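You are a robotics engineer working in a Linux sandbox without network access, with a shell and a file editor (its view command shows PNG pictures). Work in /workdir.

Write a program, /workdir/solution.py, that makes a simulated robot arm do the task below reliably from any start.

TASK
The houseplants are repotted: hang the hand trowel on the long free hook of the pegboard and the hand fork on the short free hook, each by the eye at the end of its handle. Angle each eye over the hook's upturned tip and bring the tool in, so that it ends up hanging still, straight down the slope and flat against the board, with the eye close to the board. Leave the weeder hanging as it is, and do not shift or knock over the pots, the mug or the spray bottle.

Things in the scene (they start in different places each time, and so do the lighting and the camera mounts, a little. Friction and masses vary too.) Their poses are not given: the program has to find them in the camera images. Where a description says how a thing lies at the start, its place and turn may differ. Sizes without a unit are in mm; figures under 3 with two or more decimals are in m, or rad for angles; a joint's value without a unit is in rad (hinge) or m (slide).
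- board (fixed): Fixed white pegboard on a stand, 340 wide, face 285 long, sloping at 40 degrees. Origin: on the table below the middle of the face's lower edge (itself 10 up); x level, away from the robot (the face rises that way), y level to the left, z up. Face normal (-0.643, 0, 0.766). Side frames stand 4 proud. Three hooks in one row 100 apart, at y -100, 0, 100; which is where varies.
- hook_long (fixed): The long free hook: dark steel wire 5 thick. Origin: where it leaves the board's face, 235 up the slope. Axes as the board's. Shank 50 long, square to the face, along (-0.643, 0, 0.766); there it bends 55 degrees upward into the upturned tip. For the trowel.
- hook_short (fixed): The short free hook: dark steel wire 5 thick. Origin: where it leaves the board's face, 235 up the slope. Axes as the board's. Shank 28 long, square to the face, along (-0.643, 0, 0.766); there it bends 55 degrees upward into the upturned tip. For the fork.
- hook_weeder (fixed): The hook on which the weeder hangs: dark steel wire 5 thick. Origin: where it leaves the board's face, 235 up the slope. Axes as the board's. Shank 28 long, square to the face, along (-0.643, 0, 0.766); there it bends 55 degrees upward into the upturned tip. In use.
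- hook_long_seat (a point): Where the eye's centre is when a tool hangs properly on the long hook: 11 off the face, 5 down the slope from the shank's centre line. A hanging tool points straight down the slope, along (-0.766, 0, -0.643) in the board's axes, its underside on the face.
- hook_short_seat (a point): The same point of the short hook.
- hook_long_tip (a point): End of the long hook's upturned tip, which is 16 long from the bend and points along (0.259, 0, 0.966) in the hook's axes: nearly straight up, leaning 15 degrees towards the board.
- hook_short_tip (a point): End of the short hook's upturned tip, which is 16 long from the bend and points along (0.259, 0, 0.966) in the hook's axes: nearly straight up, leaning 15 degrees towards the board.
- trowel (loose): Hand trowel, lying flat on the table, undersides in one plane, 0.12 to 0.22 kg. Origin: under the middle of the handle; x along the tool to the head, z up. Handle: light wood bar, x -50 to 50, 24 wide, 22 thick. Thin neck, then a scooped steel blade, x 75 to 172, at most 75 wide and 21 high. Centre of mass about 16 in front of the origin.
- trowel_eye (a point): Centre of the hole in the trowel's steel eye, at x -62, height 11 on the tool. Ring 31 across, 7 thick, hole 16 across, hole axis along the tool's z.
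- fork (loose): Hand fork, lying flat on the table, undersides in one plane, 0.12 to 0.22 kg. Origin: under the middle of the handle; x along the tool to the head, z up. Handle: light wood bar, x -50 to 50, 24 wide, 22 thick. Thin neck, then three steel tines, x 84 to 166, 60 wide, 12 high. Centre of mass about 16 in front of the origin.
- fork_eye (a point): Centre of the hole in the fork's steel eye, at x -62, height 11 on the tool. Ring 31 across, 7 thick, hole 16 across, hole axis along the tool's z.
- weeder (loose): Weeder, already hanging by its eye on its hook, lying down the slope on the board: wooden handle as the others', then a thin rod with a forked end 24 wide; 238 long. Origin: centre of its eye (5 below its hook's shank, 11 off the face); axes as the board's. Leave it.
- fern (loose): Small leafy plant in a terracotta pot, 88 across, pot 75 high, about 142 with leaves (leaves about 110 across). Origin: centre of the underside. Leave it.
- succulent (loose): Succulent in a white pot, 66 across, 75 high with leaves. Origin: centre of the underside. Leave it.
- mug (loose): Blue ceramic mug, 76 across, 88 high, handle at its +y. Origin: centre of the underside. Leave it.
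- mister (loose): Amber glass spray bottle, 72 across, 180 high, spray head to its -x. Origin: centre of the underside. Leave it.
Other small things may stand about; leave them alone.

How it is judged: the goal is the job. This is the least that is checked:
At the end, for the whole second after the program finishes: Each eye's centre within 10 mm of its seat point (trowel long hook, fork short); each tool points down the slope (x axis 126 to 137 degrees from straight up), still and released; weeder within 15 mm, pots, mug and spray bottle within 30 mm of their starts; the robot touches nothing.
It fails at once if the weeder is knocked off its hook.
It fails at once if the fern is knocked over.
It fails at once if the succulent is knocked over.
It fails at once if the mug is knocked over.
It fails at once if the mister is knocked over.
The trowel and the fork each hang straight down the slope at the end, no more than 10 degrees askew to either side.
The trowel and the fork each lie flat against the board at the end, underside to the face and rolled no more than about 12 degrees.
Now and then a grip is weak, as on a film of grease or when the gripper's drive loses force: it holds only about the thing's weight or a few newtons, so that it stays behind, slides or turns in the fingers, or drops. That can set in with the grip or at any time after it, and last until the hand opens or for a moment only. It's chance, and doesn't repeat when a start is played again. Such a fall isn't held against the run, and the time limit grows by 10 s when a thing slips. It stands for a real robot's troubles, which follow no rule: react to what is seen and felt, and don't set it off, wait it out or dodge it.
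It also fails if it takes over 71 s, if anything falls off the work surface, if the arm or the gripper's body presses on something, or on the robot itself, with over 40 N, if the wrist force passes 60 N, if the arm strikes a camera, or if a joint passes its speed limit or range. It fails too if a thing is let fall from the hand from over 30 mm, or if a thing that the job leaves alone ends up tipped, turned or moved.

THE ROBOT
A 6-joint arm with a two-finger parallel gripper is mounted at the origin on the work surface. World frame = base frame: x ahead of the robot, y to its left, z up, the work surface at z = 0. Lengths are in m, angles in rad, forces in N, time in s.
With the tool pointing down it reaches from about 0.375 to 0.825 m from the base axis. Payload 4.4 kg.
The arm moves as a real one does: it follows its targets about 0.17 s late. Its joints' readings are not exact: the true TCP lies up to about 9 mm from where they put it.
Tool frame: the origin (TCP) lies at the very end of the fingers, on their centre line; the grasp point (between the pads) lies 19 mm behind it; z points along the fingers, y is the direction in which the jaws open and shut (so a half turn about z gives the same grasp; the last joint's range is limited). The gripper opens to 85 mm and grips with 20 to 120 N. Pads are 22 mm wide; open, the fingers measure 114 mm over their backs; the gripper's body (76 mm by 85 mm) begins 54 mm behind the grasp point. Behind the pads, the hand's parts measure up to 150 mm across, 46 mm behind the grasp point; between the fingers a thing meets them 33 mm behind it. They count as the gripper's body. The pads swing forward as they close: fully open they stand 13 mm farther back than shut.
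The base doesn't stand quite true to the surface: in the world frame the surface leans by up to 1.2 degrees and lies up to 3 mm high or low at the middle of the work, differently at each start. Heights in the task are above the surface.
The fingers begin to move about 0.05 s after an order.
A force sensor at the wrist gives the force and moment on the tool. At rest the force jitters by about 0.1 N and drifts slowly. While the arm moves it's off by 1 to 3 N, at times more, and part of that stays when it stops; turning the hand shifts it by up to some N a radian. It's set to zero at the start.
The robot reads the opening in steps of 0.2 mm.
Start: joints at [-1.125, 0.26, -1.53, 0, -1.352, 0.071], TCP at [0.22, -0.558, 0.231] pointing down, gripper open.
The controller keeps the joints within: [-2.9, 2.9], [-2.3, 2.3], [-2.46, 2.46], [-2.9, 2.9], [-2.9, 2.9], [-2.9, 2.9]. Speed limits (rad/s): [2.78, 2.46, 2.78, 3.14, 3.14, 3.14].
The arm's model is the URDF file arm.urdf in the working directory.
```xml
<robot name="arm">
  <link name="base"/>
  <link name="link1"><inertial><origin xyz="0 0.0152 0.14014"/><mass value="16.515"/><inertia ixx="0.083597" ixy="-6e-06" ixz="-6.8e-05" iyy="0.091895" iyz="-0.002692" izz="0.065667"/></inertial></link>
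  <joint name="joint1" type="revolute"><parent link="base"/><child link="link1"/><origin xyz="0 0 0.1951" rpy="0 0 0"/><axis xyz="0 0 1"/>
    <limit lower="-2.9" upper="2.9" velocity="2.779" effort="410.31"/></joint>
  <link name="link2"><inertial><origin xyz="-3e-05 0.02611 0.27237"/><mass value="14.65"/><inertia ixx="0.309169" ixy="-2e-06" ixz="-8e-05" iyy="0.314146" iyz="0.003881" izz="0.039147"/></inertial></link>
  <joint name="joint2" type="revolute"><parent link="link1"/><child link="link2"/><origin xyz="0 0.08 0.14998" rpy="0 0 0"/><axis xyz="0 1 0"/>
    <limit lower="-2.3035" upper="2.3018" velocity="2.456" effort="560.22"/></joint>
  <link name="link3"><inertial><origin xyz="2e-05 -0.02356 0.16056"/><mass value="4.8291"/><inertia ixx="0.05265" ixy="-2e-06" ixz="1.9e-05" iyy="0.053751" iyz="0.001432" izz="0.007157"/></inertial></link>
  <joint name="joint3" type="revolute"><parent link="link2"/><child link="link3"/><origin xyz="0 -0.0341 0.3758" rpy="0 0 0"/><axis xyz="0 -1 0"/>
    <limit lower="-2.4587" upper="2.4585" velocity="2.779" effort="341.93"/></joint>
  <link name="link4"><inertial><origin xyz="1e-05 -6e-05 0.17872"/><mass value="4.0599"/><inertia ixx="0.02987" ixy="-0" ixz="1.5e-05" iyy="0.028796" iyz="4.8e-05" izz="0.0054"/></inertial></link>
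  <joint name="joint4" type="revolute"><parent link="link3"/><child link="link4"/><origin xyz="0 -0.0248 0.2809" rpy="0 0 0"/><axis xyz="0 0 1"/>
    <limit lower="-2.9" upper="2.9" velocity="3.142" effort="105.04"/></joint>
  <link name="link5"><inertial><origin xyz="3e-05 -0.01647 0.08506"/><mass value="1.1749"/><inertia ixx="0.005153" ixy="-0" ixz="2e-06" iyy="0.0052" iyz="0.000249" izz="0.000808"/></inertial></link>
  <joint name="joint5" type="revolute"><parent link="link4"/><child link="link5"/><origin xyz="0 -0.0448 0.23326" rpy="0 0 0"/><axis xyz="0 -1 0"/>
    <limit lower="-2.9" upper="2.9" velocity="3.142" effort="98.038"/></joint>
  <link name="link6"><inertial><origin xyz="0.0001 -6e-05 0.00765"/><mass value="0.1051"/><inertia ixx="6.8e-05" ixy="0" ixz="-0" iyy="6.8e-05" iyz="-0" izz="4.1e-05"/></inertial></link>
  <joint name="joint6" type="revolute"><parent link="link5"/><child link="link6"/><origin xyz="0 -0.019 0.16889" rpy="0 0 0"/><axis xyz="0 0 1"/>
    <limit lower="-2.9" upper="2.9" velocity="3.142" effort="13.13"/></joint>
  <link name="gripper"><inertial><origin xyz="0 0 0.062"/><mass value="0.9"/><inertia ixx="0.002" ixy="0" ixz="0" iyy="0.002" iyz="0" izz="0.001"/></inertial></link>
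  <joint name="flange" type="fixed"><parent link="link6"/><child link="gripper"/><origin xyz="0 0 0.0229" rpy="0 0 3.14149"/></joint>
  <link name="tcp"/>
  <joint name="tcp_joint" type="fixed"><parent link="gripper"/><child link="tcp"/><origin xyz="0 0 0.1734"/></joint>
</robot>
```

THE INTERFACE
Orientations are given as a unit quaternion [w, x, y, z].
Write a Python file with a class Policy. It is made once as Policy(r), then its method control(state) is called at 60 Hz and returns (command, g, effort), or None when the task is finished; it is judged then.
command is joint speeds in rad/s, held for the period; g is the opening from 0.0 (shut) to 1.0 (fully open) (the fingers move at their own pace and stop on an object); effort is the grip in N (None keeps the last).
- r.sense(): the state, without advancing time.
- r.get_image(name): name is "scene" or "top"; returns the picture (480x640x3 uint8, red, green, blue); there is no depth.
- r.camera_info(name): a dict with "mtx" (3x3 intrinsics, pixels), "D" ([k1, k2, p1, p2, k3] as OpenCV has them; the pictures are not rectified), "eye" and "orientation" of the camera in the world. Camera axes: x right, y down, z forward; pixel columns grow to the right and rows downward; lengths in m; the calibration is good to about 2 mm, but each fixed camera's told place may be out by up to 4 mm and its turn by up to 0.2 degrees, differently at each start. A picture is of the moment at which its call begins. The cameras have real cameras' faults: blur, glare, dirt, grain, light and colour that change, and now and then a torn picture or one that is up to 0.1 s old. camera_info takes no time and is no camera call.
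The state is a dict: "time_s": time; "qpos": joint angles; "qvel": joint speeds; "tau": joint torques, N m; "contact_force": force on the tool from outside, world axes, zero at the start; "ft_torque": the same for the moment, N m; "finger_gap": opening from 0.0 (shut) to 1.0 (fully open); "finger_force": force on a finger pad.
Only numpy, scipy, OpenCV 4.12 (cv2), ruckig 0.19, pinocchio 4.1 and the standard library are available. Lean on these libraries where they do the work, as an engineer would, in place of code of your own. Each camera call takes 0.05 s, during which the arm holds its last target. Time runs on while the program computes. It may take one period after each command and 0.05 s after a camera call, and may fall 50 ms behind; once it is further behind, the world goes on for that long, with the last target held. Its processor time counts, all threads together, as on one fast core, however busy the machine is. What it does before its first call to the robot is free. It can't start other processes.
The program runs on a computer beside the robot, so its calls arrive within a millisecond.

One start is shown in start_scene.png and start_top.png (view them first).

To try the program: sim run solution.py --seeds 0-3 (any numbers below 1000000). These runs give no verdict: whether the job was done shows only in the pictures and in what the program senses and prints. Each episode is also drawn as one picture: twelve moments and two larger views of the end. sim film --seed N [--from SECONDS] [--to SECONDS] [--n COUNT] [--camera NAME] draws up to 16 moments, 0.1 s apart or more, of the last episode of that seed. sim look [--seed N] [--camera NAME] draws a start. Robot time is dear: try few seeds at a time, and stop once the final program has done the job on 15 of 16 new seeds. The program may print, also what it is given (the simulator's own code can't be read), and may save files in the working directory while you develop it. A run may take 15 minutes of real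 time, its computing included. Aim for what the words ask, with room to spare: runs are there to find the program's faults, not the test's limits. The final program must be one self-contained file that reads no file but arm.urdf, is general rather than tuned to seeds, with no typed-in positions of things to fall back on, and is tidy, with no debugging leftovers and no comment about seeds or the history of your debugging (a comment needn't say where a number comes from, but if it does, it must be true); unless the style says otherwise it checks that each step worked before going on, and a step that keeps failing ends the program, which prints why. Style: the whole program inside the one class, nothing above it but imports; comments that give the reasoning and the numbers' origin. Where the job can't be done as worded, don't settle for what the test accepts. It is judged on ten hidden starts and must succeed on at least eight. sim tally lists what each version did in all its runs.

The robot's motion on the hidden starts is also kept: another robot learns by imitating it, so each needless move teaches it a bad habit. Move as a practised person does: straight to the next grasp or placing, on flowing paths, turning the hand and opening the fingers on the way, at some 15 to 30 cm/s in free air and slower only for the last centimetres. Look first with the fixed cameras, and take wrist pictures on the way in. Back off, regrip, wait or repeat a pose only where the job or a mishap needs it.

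View /workdir/start_scene.png

View /workdir/start_top.png

```bash
cd /workdir; ls -la; sim --help; cat arm.urdf | head -50; nproc; python3 -V; python3 -c "import matplotlib" 
```

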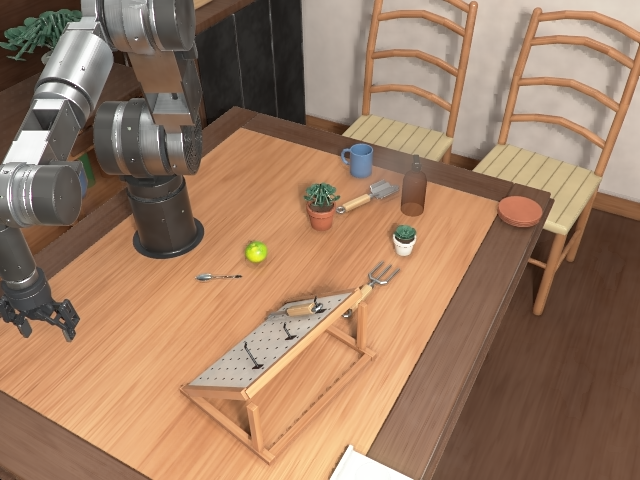

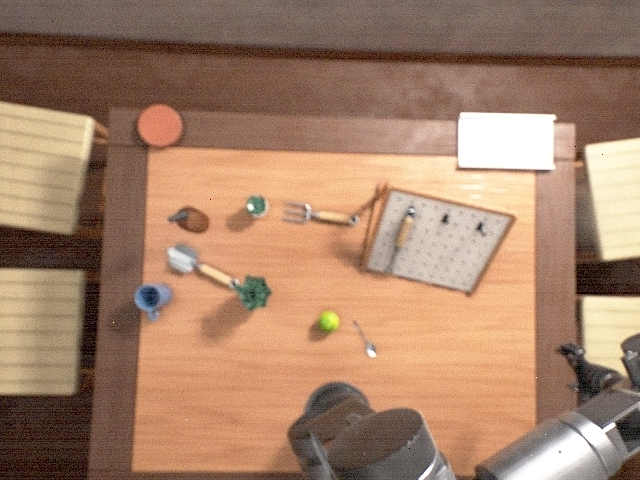

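```text
total 988
drwxr-xr-x  3 agent agent   4096 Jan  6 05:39 .
drwxr-xr-x 23 root  root    4096 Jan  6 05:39 ..
-rw-r--r--  1 agent agent   3039 Jan  1  1970 arm.urdf
drwxr-xr-x  2 agent agent   4096 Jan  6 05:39 pics
-rw-r--r--  1 agent agent 410605 Jan  1  1970 start_scene.png
-rw-r--r--  1 agent agent 579729 Jan  1  1970 start_top.png
usage: sim [-h] {run,look,film,tally} ...

positional arguments:
  {run,look,film,tally}

options:
  -h, --help            show this help message and exit
<robot name="arm">
  <link name="base"/>
  <link name="link1"><inertial><origin xyz="0 0.0152 0.14014"/><mass value="16.515"/><inertia ixx="0.083597" ixy="-6e-06" ixz="-6.8e-05" iyy="0.091895" iyz="-0.002692" izz="0.065667"/></inertial></link>
  <joint name="joint1" type="revolute"><parent link="base"/><child link="link1"/><origin xyz="0 0 0.1951" rpy="0 0 0"/><axis xyz="0 0 1"/>
    <limit lower="-2.9" upper="2.9" velocity="2.779" effort="410.31"/></joint>
  <link name="link2"><inertial><origin xyz="-3e-05 0.02611 0.27237"/><mass value="14.65"/><inertia ixx="0.309169" ixy="-2e-06" ixz="-8e-05" iyy="0.314146" iyz="0.003881" izz="0.039147"/></inertial></link>
  <joint name="joint2" type="revolute"><parent link="link1"/><child link="link2"/><origin xyz="0 0.08 0.14998" rpy="0 0 0"/><axis xyz="0 1 0"/>
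    <limit lower="-2.3035" upper="2.3018" velocity="2.456" effort="560.22"/></joint>
  <link name="link3"><inertial><origin xyz="2e-05 -0.02356 0.16056"/><mass value="4.8291"/><inertia ixx="0.05265" ixy="-2e-06" ixz="1.9e-05" iyy="0.053751" iyz="0.001432" izz="0.007157"/></inertial></link>
  <joint name="joint3" type="revolute"><parent link="link2"/><child link="link3"/><origin xyz="0 -0.0341 0.3758" rpy="0 0 0"/><axis xyz="0 -1 0"/>
    <limit lower="-2.4587" upper="2.4585" velocity="2.779" effort="341.93"/></joint>
  <link name="link4"><inertial><origin xyz="1e-05 -6e-05 0.17872"/><mass value="4.0599"/><inertia ixx="0.02987" ixy="-0" ixz="1.5e-05" iyy="0.028796" iyz="4.8e-05" izz="0.0054"/></inertial></link>
  <joint name="joint4" type="revolute"><parent link="link3"/><child link="link4"/><origin xyz="0 -0.0248 0.2809" rpy="0 0 0"/><axis xyz="0 0 1"/>
    <limit lower="-2.9" upper="2.9" velocity="3.142" effort="105.04"/></joint>
  <link name="link5"><inertial><origin xyz="3e-05 -0.01647 0.08506"/><mass value="1.1749"/><inertia ixx="0.005153" ixy="-0" ixz="2e-06" iyy="0.0052" iyz="0.000249" izz="0.000808"/></inertial></link>
  <joint name="joint5" type="revolute"><parent link="link4"/><child link="link5"/><origin xyz="0 -0.0448 0.23326" rpy="0 0 0"/><axis xyz="0 -1 0"/>
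    <limit lower="-2.9" upper="2.9" velocity="3.142" effort="98.038"/></joint>
  <link name="link6"><inertial><origin xyz="0.0001 -6e-05 0.00765"/><mass value="0.1051"/><inertia ixx="6.8e-05" ixy="0" ixz="-0" iyy="6.8e-05" iyz="-0" izz="4.1e-05"/></inertial></link>
  <joint name="joint6" type="revolute"><parent link="link5"/><child link="link6"/><origin xyz="0 -0.019 0.16889" rpy="0 0 0"/><axis xyz="0 0 1"/>
    <limit lower="-2.9" upper="2.9" velocity="3.142" effort="13.13"/></joint>
  <link name="gripper"><inertial><origin xyz="0 0 0.062"/><mass value="0.9"/><inertia ixx="0.002" ixy="0" ixz="0" iyy="0.002" iyz="0" izz="0.001"/></inertial></link>
  <joint name="flange" type="fixed"><parent link="link6"/><child link="gripper"/><origin xyz="0 0 0.0229" rpy="0 0 3.14149"/></joint>
  <link name="tcp"/>
  <joint name="tcp_joint" type="fixed"><parent link="gripper"/><child link="tcp"/><origin xyz="0 0 0.1734"/></joint>
</robot>4
Python 3.13.15
Traceback (most recent call last):
  File "<string>", line 1, in <module>
    import matplotlib
ModuleNotFoundError: No module named 'matplotlib'
```

```bash
cd /workdir; for c in run look film tally; do sim $c --help; done; ls pics; sim tally
```

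```text
usage: sim run [-h] [--seeds SEEDS] [--film] program

positional arguments:
  program

options:
  -h, --help     show this help message and exit
  --seeds SEEDS
  --film
usage: sim look [-h] [--seed SEED] [--camera CAMERA]

options:
  -h, --help       show this help message and exit
  --seed SEED
  --camera CAMERA
usage: sim film [-h] [--seed SEED] [--from START] [--to STOP] [--n N]
                [--camera CAMERA]

options:
  -h, --help       show this help message and exit
  --seed SEED
  --from START
  --to STOP
  --n N
  --camera CAMERA
usage: sim tally [-h] [program]

positional arguments:
  program

options:
  -h, --help  show this help message and exit
no runs yet
```

```bash
cd /workdir; mkdir -p data dev; cat > dev/cap.py <<'E'
import numpy as np, cv2, pickle, os, time
class Policy:
    def __init__(s, r):
        s.r=r
    def control(s, st):
        r=s.r
        d={'state':st}
        for n in ('scene','top'):
            d[n+'_info']=r.camera_info(n)
            d[n]=[]
        for k in range(4):
            for n in ('scene','top'):
                d[n].append(r.get_image(n))
        i=0
        while os.path.exists(f'/workdir/data/cap{i}.pkl'): i+=1
        pickle.dump(d,open(f'/workdir/data/cap{i}.pkl','wb'))
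        print(i,st,d['scene_info'],d['top_info'])
        return None
E
time sim run dev/cap.py --seeds 0-3; ls data pics
```

```text
seed 0: ran (1.7 s)
  peaks (forces smoothed over 0.04 s; joint_speed as a share of its limit): {'wrist_N': 0.05, 'joint_speed': 0.0}
  printed:
    2 {'time_s': 0.0, 'qpos': array([-1.12480085e+00,  2.60495200e-01, -1.53044131e+00,  8.09266344e-05,
           -1.35170358e+00,  7.12861932e-02]), 'qvel': array([ 2.43378543e-04, -3.76640930e-04, -9.78445787e-04, -7.85506756e-05,
           -1.52122874e-03,  1.52883392e-04]), 'tau': array([-3.96582098e-01, -7.12510881e+01,  3.62322841e+01, -1.37357987e+00,
            5.31865399e-02,  1.33787332e-02]), 'contact_force': array([0., 0., 0.]), 'ft_torque': array([-7.20445265e-05, -1.01368950e-03,  6.13191323e-04]), 'finger_force': 0.0, 'finger_gap': 1.0008196721311475} {'mtx': array([[616.66666667,   0.        , 319.5       ],
           [  0.        , 616.66666667, 239.5       ],
           [  0.        ,   0.        ,   1.        ]]), 'D': array([0., 0., 0., 0., 0.]), 'eye': array([ 1.10259484, -1.00137025,  1.17868219]), 'orientation': array([-0.40966938,  0.87608772,  0.23152287, -0.1050641 ])} {'mtx': array([[409.2,   0. , 322.6],
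           [  0. , 409.2, 253.4],
           [  0. ,   0. ,   1. ]]), 'D': array([0.0384, 0.    , 0.    , 0.    , 0.    ]), 'eye': array([0.43349446, 0.05574393, 1.28290391]), 'orientation': array([ 0.02654902, -0.70450488,  0.70890625, -0.02049262])}
seed 1: ran (1.7 s)
  peaks (forces smoothed over 0.04 s; joint_speed as a share of its limit): {'wrist_N': 0.02, 'joint_speed': 0.0}
  printed:
    0 {'time_s': 0.0, 'qpos': array([-1.12480701e+00,  2.60503313e-01, -1.53044954e+00,  7.06386594e-05,
           -1.35170132e+00,  7.13030686e-02]), 'qvel': array([-1.76163283e-04,  1.63660508e-04, -9.29437149e-04,  1.93254003e-06,
            1.30045622e-03,  1.09447936e-03]), 'tau': array([ 8.05647277e-01, -5.56804800e+01,  3.62021419e+01, -1.30299285e+00,
            7.67141193e-02,  3.10376381e-02]), 'contact_force': array([0., 0., 0.]), 'ft_torque': array([0.01174924, 0.00783237, 0.00442724]), 'finger_force': 0.0, 'finger_gap': 1.0008196721311475} {'mtx': array([[616.66666667,   0.        , 319.5       ],
           [  0.        , 616.66666667, 239.5       ],
           [  0.        ,   0.        ,   1.        ]]), 'D': array([0., 0., 0., 0., 0.]), 'eye': array([ 1.12353349, -1.01117832,  1.14418983]), 'orientation': array([-0.41828414,  0.87268346,  0.22487662, -0.11354495])} {'mtx': array([[409.2,   0. , 322.6],
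           [  0. , 409.2, 253.4],
           [  0. ,   0. ,   1. ]]), 'D': array([0.0384, 0.    , 0.    , 0.    , 0.    ]), 'eye': array([0.43873872, 0.08095522, 1.30477887]), 'orientation': array([ 0.02009194, -0.69951928,  0.71400079, -0.02172466])}
seed 2: ran (1.7 s)
  peaks (forces smoothed over 0.04 s; joint_speed as a share of its limit): {'wrist_N': 0.03, 'joint_speed': 0.0}
  printed:
    1 {'time_s': 0.0, 'qpos': array([-1.12478315e+00,  2.60500835e-01, -1.53044626e+00,  8.12299604e-05,
           -1.35170904e+00,  7.13081467e-02]), 'qvel': array([-0.00031591, -0.00047475, -0.00016277,  0.00041395,  0.00073064,
           -0.00090281]), 'tau': array([-6.74266483e-01, -7.12565755e+01,  4.69739272e+01, -1.38984402e+00,
            5.88585442e-02, -2.39612595e-02]), 'contact_force': array([0., 0., 0.]), 'ft_torque': array([-0.00018036,  0.00170691,  0.00128717]), 'finger_force': 0.0, 'finger_gap': 1.0008196721311475} {'mtx': array([[616.66666667,   0.        , 319.5       ],
           [  0.        , 616.66666667, 239.5       ],
           [  0.        ,   0.        ,   1.        ]]), 'D': array([0., 0., 0., 0., 0.]), 'eye': array([ 1.1174093 , -0.99846356,  1.16172804]), 'orientation': array([-0.40757524,  0.87786387,  0.22532739, -0.11164685])} {'mtx': array([[409.2,   0. , 322.6],
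           [  0. , 409.2, 253.4],
           [  0. ,   0. ,   1. ]]), 'D': array([0.0384, 0.    , 0.    , 0.    , 0.    ]), 'eye': array([0.42204178, 0.07880661, 1.30758227]), 'orientation': array([-0.0219037 ,  0.71115265, -0.70203799,  0.03041069])}
seed 3: ran (1.7 s)
  peaks (forces smoothed over 0.04 s; joint_speed as a share of its limit): {'wrist_N': 0.04, 'joint_speed': 0.0}
  printed:
    3 {'time_s': 0.0, 'qpos': array([-1.12478568e+00,  2.60507710e-01, -1.53045008e+00,  8.22925626e-05,
           -1.35169049e+00,  7.12996276e-02]), 'qvel': array([-0.00037677,  0.00059346, -0.00071996,  0.00039771,  0.0004523 ,
           -0.00030711]), 'tau': array([-1.06264754e+00, -7.25124509e+01,  3.60698435e+01, -1.38428031e+00,
            2.39782157e-02, -4.71434187e-03]), 'contact_force': array([0., 0., 0.]), 'ft_torque': array([-0.00924952,  0.00144873,  0.00705114]), 'finger_force': 0.0, 'finger_gap': 1.0008196721311475} {'mtx': array([[616.66666667,   0.        , 319.5       ],
           [  0.        , 616.66666667, 239.5       ],
           [  0.        ,   0.        ,   1.        ]]), 'D': array([0., 0., 0., 0., 0.]), 'eye': array([ 1.09729653, -1.00631556,  1.18050073]), 'orientation': array([-0.404758  ,  0.8778803 ,  0.23568606, -0.09974581])} {'mtx': array([[409.2,   0. , 322.6],
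           [  0. , 409.2, 253.4],
           [  0. ,   0. ,   1. ]]), 'D': array([0.0384, 0.    , 0.    , 0.    , 0.    ]), 'eye': array([0.41504092, 0.07331629, 1.30358139]), 'orientation': array([-0.02763553,  0.71486608, -0.69852779,  0.01617702])}
4 run
data:
cap0.pkl
cap1.pkl
cap2.pkl
cap3.pkl

pics:

real	0m8.670s
user	0m0.024s
sys	0m0.005s
```

```bash
cd /workdir; sim run dev/cap.py --seeds 4-23 > dev/cap.log; ls data | wc -l; sim look --seed 1; sim look --seed 2 --camera top; ls pics
cat > dev/mont.py <<'E'
import pickle,cv2,numpy as np,sys,glob
for cam in ('top','scene'):
  for g in range(2):
    ims=[]
    for i in range(g*12,g*12+12):
        d=pickle.load(open(f'data/cap{i}.pkl','rb'))
        im=d[cam][0][:,:,::-1].copy()
        im=im[90:400,100:600] if cam=='top' else im[120:430,100:600]
        im=im.copy()
        cv2.putText(im,str(i),(5,20),0,.7,(0,255,255),2)
        ims.append(im)
    cv2.imwrite(f'pics/m_{cam}{g}.png',np.vstack([np.hstack(ims[j:j+3]) for j in range(0,12,3)]))
E
python3 dev/mont.py
```

```text
24
picture: /workdir/pics/look_1.png
picture: /workdir/pics/look_2.png
look_1.png
look_2.png
```

View /workdir/pics/m_top0.png

View /workdir/pics/m_scene0.png

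View /workdir/pics/m_top1.png

View /workdir/pics/m_scene1.png

View /workdir/pics/look_1.png

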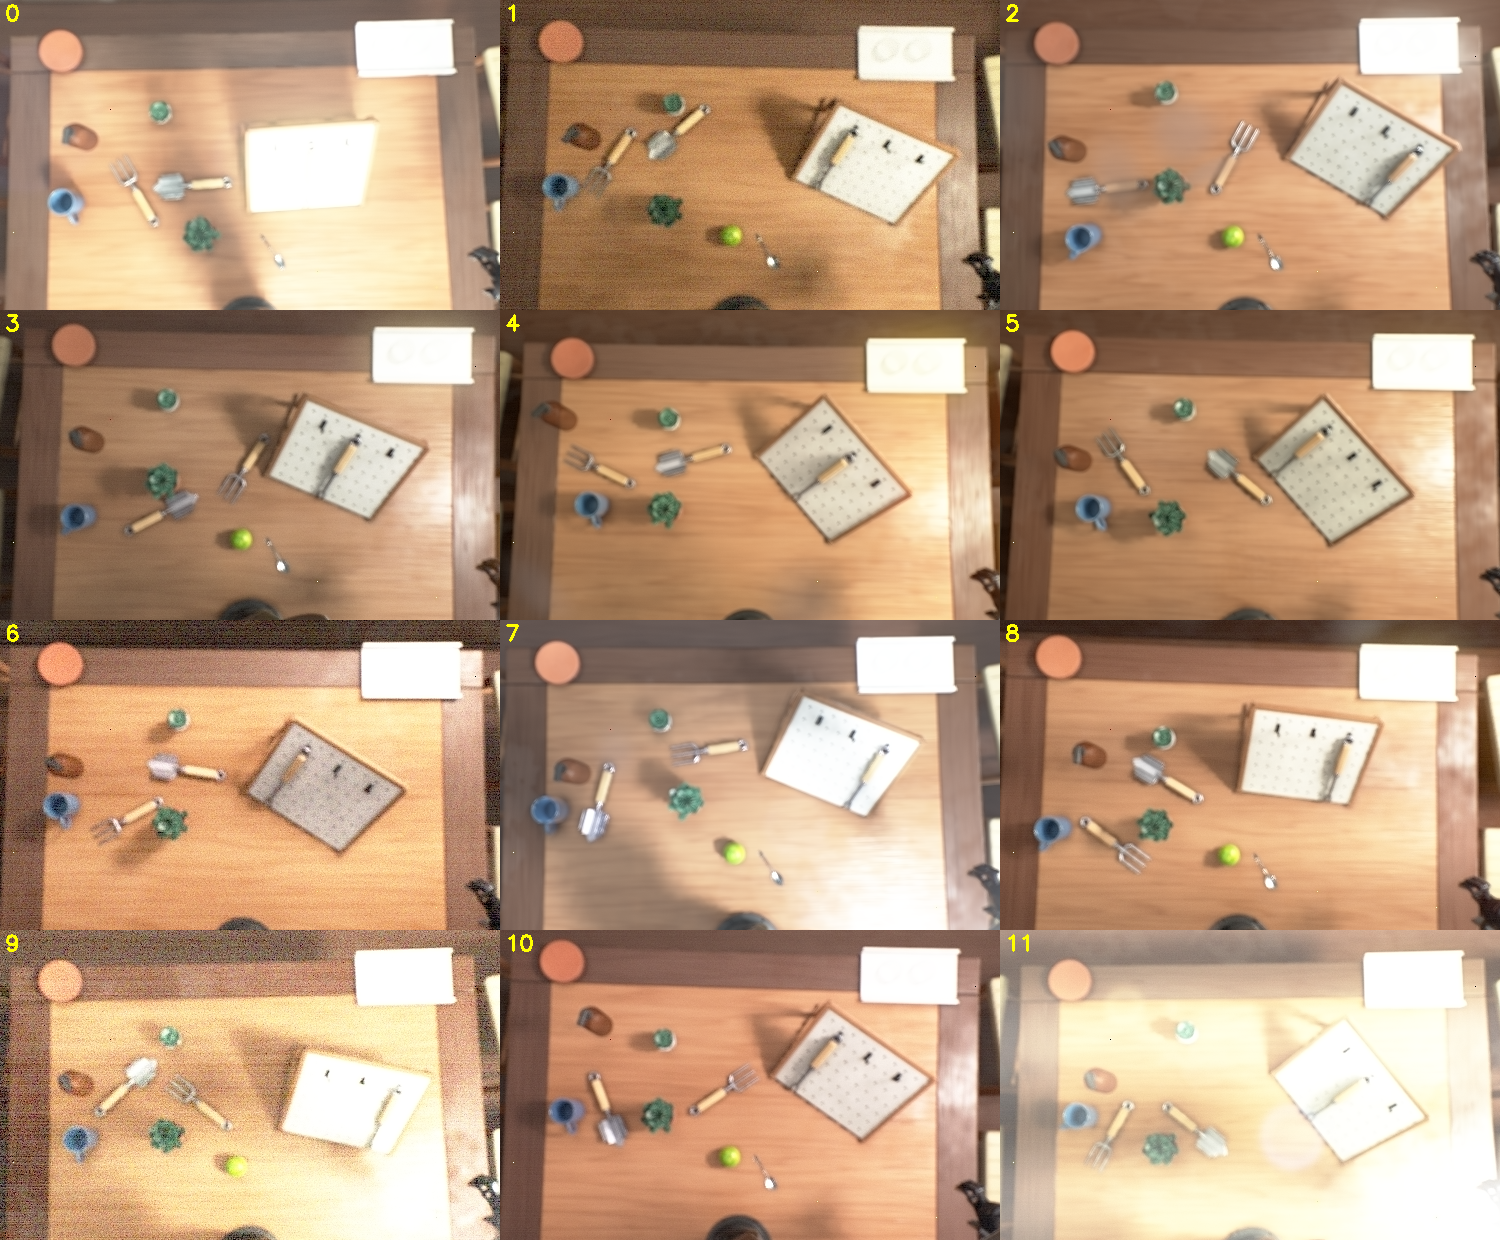

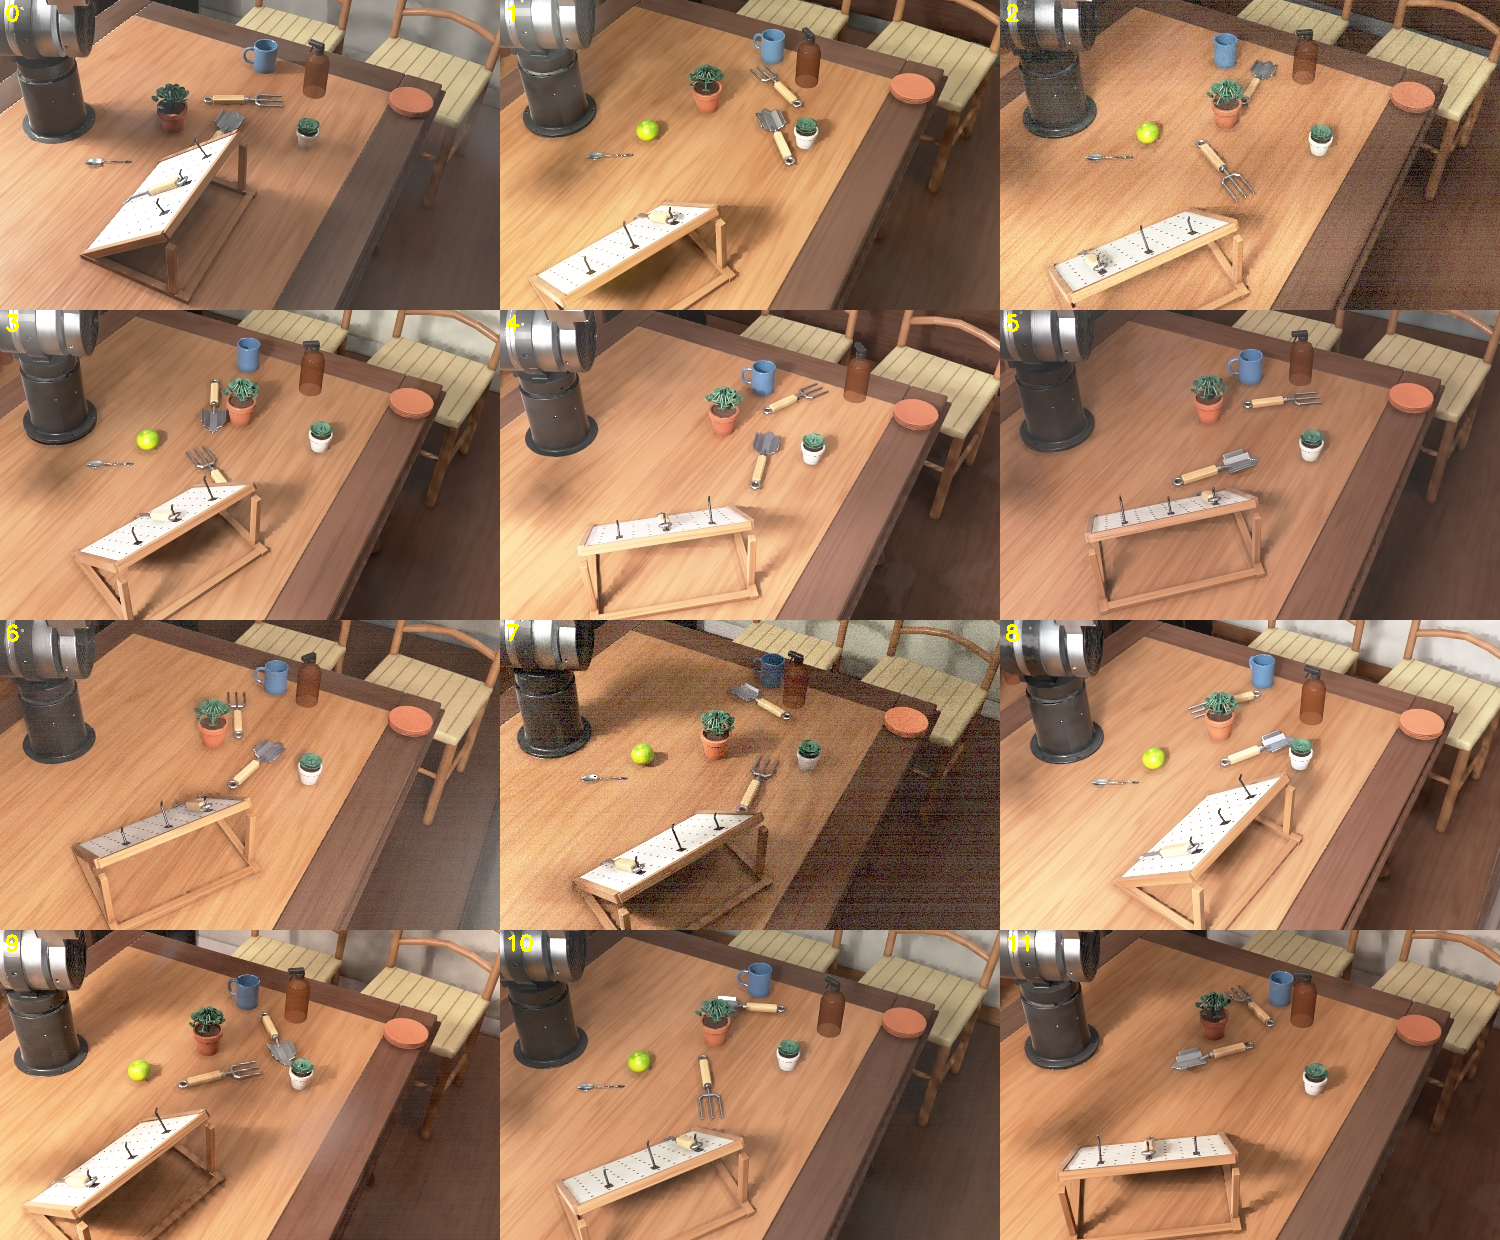

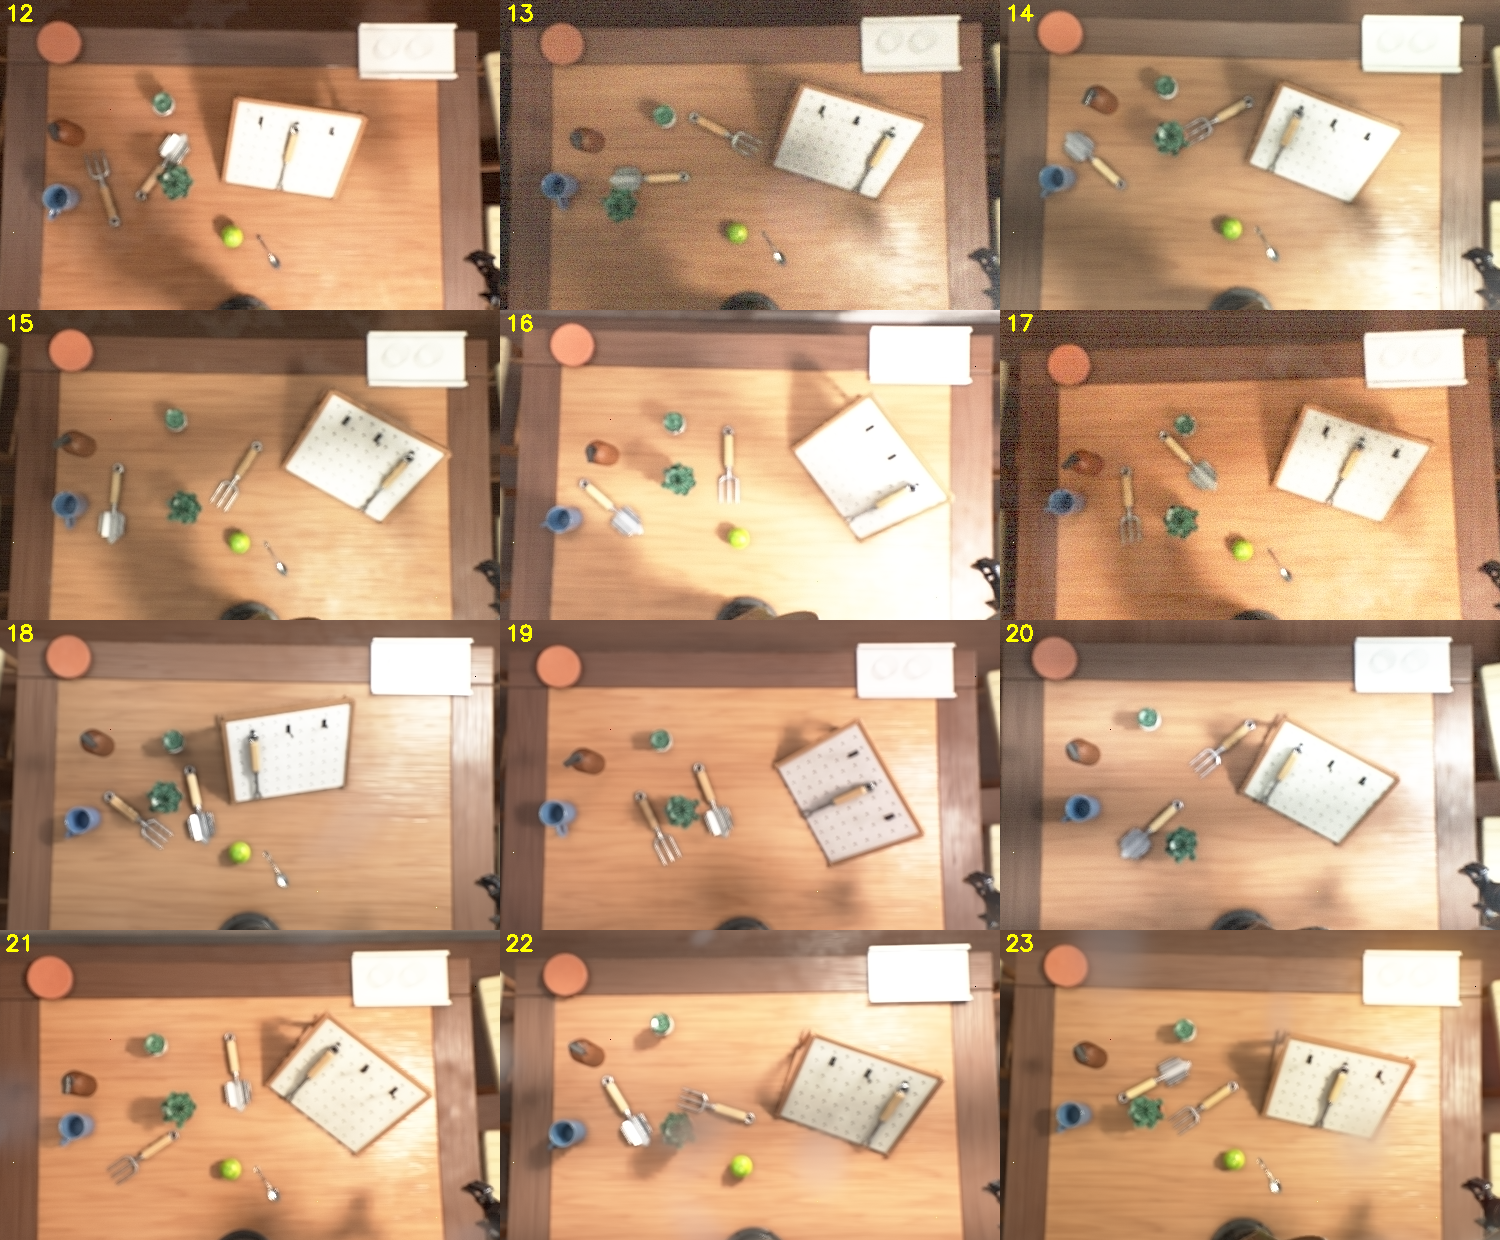

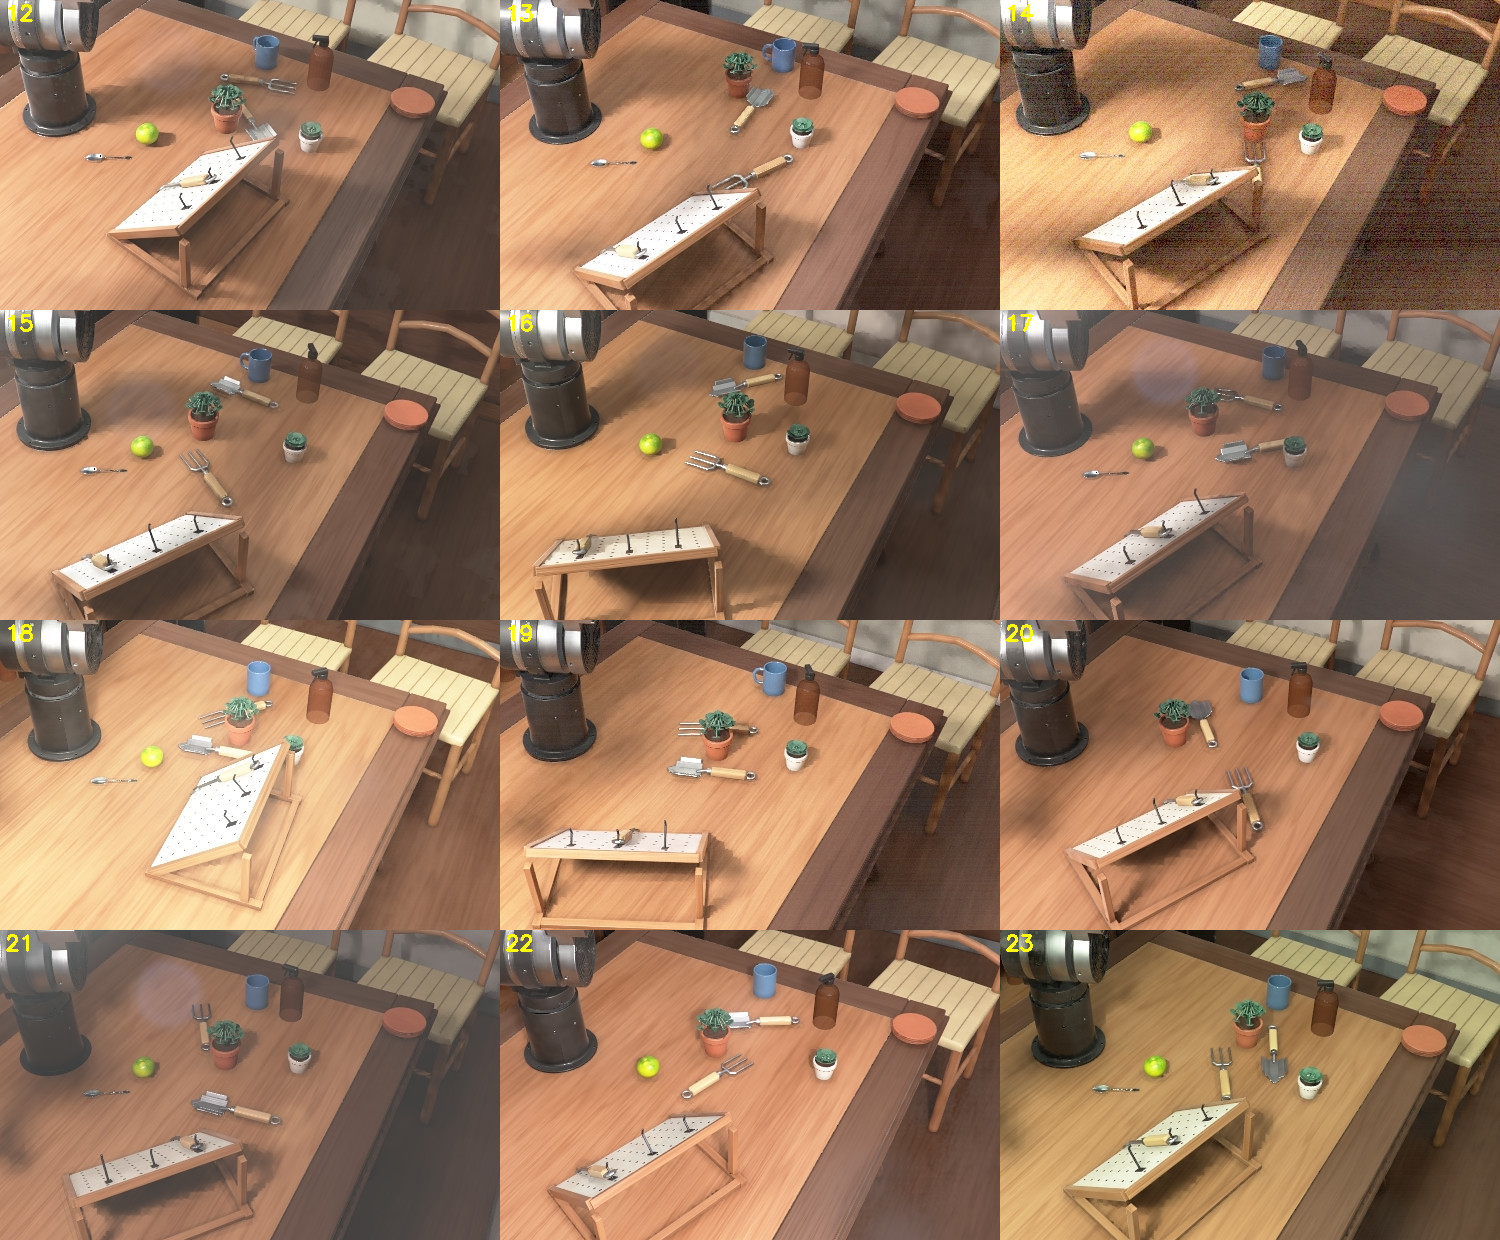

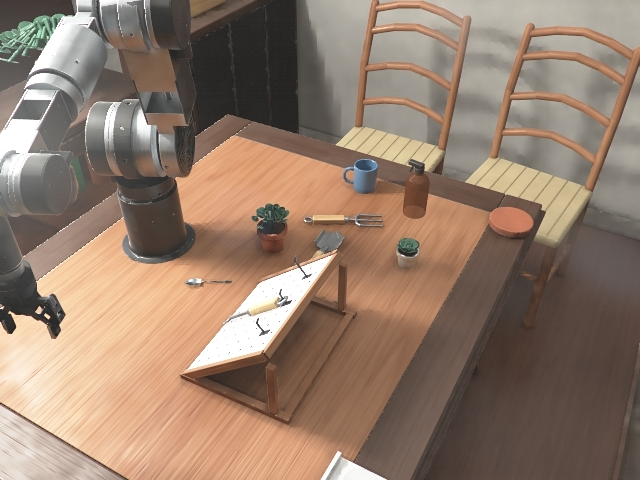

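```bash
cd /workdir; cat > dev/z.py <<'E'
import pickle,cv2,numpy as np,sys
def crop(i,cam,x,y,w,h,s):
    d=pickle.load(open(f'data/cap{i}.pkl','rb'))
    im=np.mean(d[cam],0).astype(np.uint8)[:,:,::-1]
    return cv2.resize(im[y:y+h,x:x+w],None,fx=s,fy=s,interpolation=cv2.INTER_CUBIC)
a=[crop(16,'scene',120,260,260,190,3),crop(8,'scene',180,210,260,190,3),crop(4,'scene',310,180,130,95,6),crop(10,'scene',250,230,130,95,6)]
cv2.imwrite('pics/z.png',np.vstack([np.hstack(a[:2]),np.hstack(a[2:])]))
a=[crop(4,'top',340,165,195,160,4),crop(0,'top',320,180,195,160,4),crop(4,'top',150,170,195,160,4),crop(11,'top',150,190,195,160,4)]
cv2.imwrite('pics/z2.png',np.vstack([np.hstack(a[:2]),np.hstack(a[2:])]))
for i in range(24):
    d=pickle.load(open(f'data/cap{i}.pkl','rb'))
    print(i,[[round(float(np.mean(x)),1) for x in d[c]] for c in('top','scene')],[round(float(np.std(d[c][0].astype(float)-d[c][k])),1) for c in('top','scene') for k in (1,2,3)])
E
python3 dev/z.py
```

View /workdir/pics/z.png

View /workdir/pics/z2.png

```text
0 [[172.9, 172.9, 172.9, 166.9], [127.0, 127.0, 126.7, 126.4]] [1.2, 1.2, 2.7, 2.7, 4.4, 4.8]
1 [[108.7, 106.3, 101.7, 110.2], [117.0, 116.8, 116.6, 116.7]] [13.0, 13.3, 13.5, 1.9, 3.1, 3.3]
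2 [[125.7, 121.9, 121.6, 115.8], [122.5, 122.5, 123.6, 124.6]] [1.6, 1.7, 3.8, 14.6, 18.4, 19.4]
3 [[118.4, 99.1, 118.5, 118.4], [131.6, 131.5, 131.2, 131.2]] [8.2, 3.4, 3.4, 2.4, 3.9, 4.2]
4 [[116.6, 111.1, 127.5, 112.2], [131.3, 131.1, 131.5, 132.0]] [4.7, 8.6, 7.2, 5.0, 8.2, 8.9]
5 [[114.2, 113.8, 114.2, 91.7], [116.9, 117.0, 117.1, 117.1]] [0.9, 1.2, 9.7, 0.9, 1.4, 1.5]
6 [[136.9, 137.6, 126.2, 147.7], [128.2, 128.2, 128.2, 128.2]] [16.3, 16.8, 17.9, 5.5, 5.5, 5.5]
7 [[150.1, 147.8, 150.1, 150.1], [119.2, 119.3, 119.2, 119.5]] [1.5, 0.6, 0.6, 15.4, 15.3, 15.3]
8 [[124.7, 109.0, 107.0, 108.2], [151.7, 151.7, 151.7, 151.7]] [9.7, 13.1, 13.3, 0.5, 0.5, 0.5]
9 [[165.4, 160.2, 165.6, 151.4], [132.2, 132.1, 132.2, 132.2]] [24.6, 24.4, 25.8, 3.2, 3.2, 3.2]
10 [[126.4, 126.4, 121.6, 126.4], [120.4, 120.3, 120.3, 120.3]] [3.5, 3.9, 3.5, 1.8, 1.8, 1.8]
11 [[203.1, 183.8, 202.2, 210.5], [115.2, 115.2, 115.2, 115.2]] [20.3, 29.3, 31.8, 0.4, 0.4, 0.4]
12 [[115.6, 115.6, 115.8, 99.0], [133.5, 133.5, 133.5, 133.6]] [5.0, 5.0, 9.1, 1.1, 1.5, 1.6]
13 [[123.3, 116.9, 129.0, 124.7], [126.7, 126.7, 126.7, 126.9]] [13.9, 14.4, 14.2, 3.3, 3.3, 3.3]
14 [[139.9, 141.5, 147.7, 140.0], [118.5, 118.5, 117.7, 116.8]] [13.7, 23.1, 23.4, 21.4, 27.2, 28.5]
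15 [[120.0, 119.8, 122.0, 120.0], [109.0, 108.8, 108.9, 109.2]] [3.4, 3.5, 3.4, 1.9, 3.0, 3.2]
16 [[184.3, 184.7, 184.0, 184.3], [117.8, 118.1, 117.3, 116.4]] [2.9, 3.0, 2.9, 7.2, 11.9, 12.8]
17 [[132.9, 132.6, 133.0, 132.9], [118.9, 119.0, 119.1, 119.0]] [15.3, 15.4, 15.4, 1.7, 2.4, 2.5]
18 [[129.7, 131.0, 128.6, 120.2], [148.9, 149.0, 149.2, 149.3]] [3.8, 6.2, 7.7, 2.2, 3.4, 3.7]
19 [[132.3, 135.4, 119.3, 132.2], [130.0, 130.0, 129.9, 129.9]] [1.4, 4.7, 0.7, 3.2, 3.3, 3.3]
20 [[141.9, 111.1, 109.6, 111.3], [116.7, 116.7, 116.7, 116.7]] [24.0, 35.1, 35.8, 1.0, 1.0, 1.0]
21 [[139.9, 143.0, 129.8, 140.2], [113.7, 113.7, 113.7, 113.7]] [1.9, 4.3, 2.1, 0.4, 0.4, 0.4]
22 [[147.0, 134.9, 141.9, 139.4], [117.6, 117.6, 117.6, 117.6]] [16.1, 25.6, 27.3, 0.4, 0.4, 0.4]
23 [[133.5, 136.1, 113.2, 126.3], [113.5, 113.7, 113.8, 113.7]] [1.2, 7.8, 2.9, 1.7, 2.4, 2.5]
```

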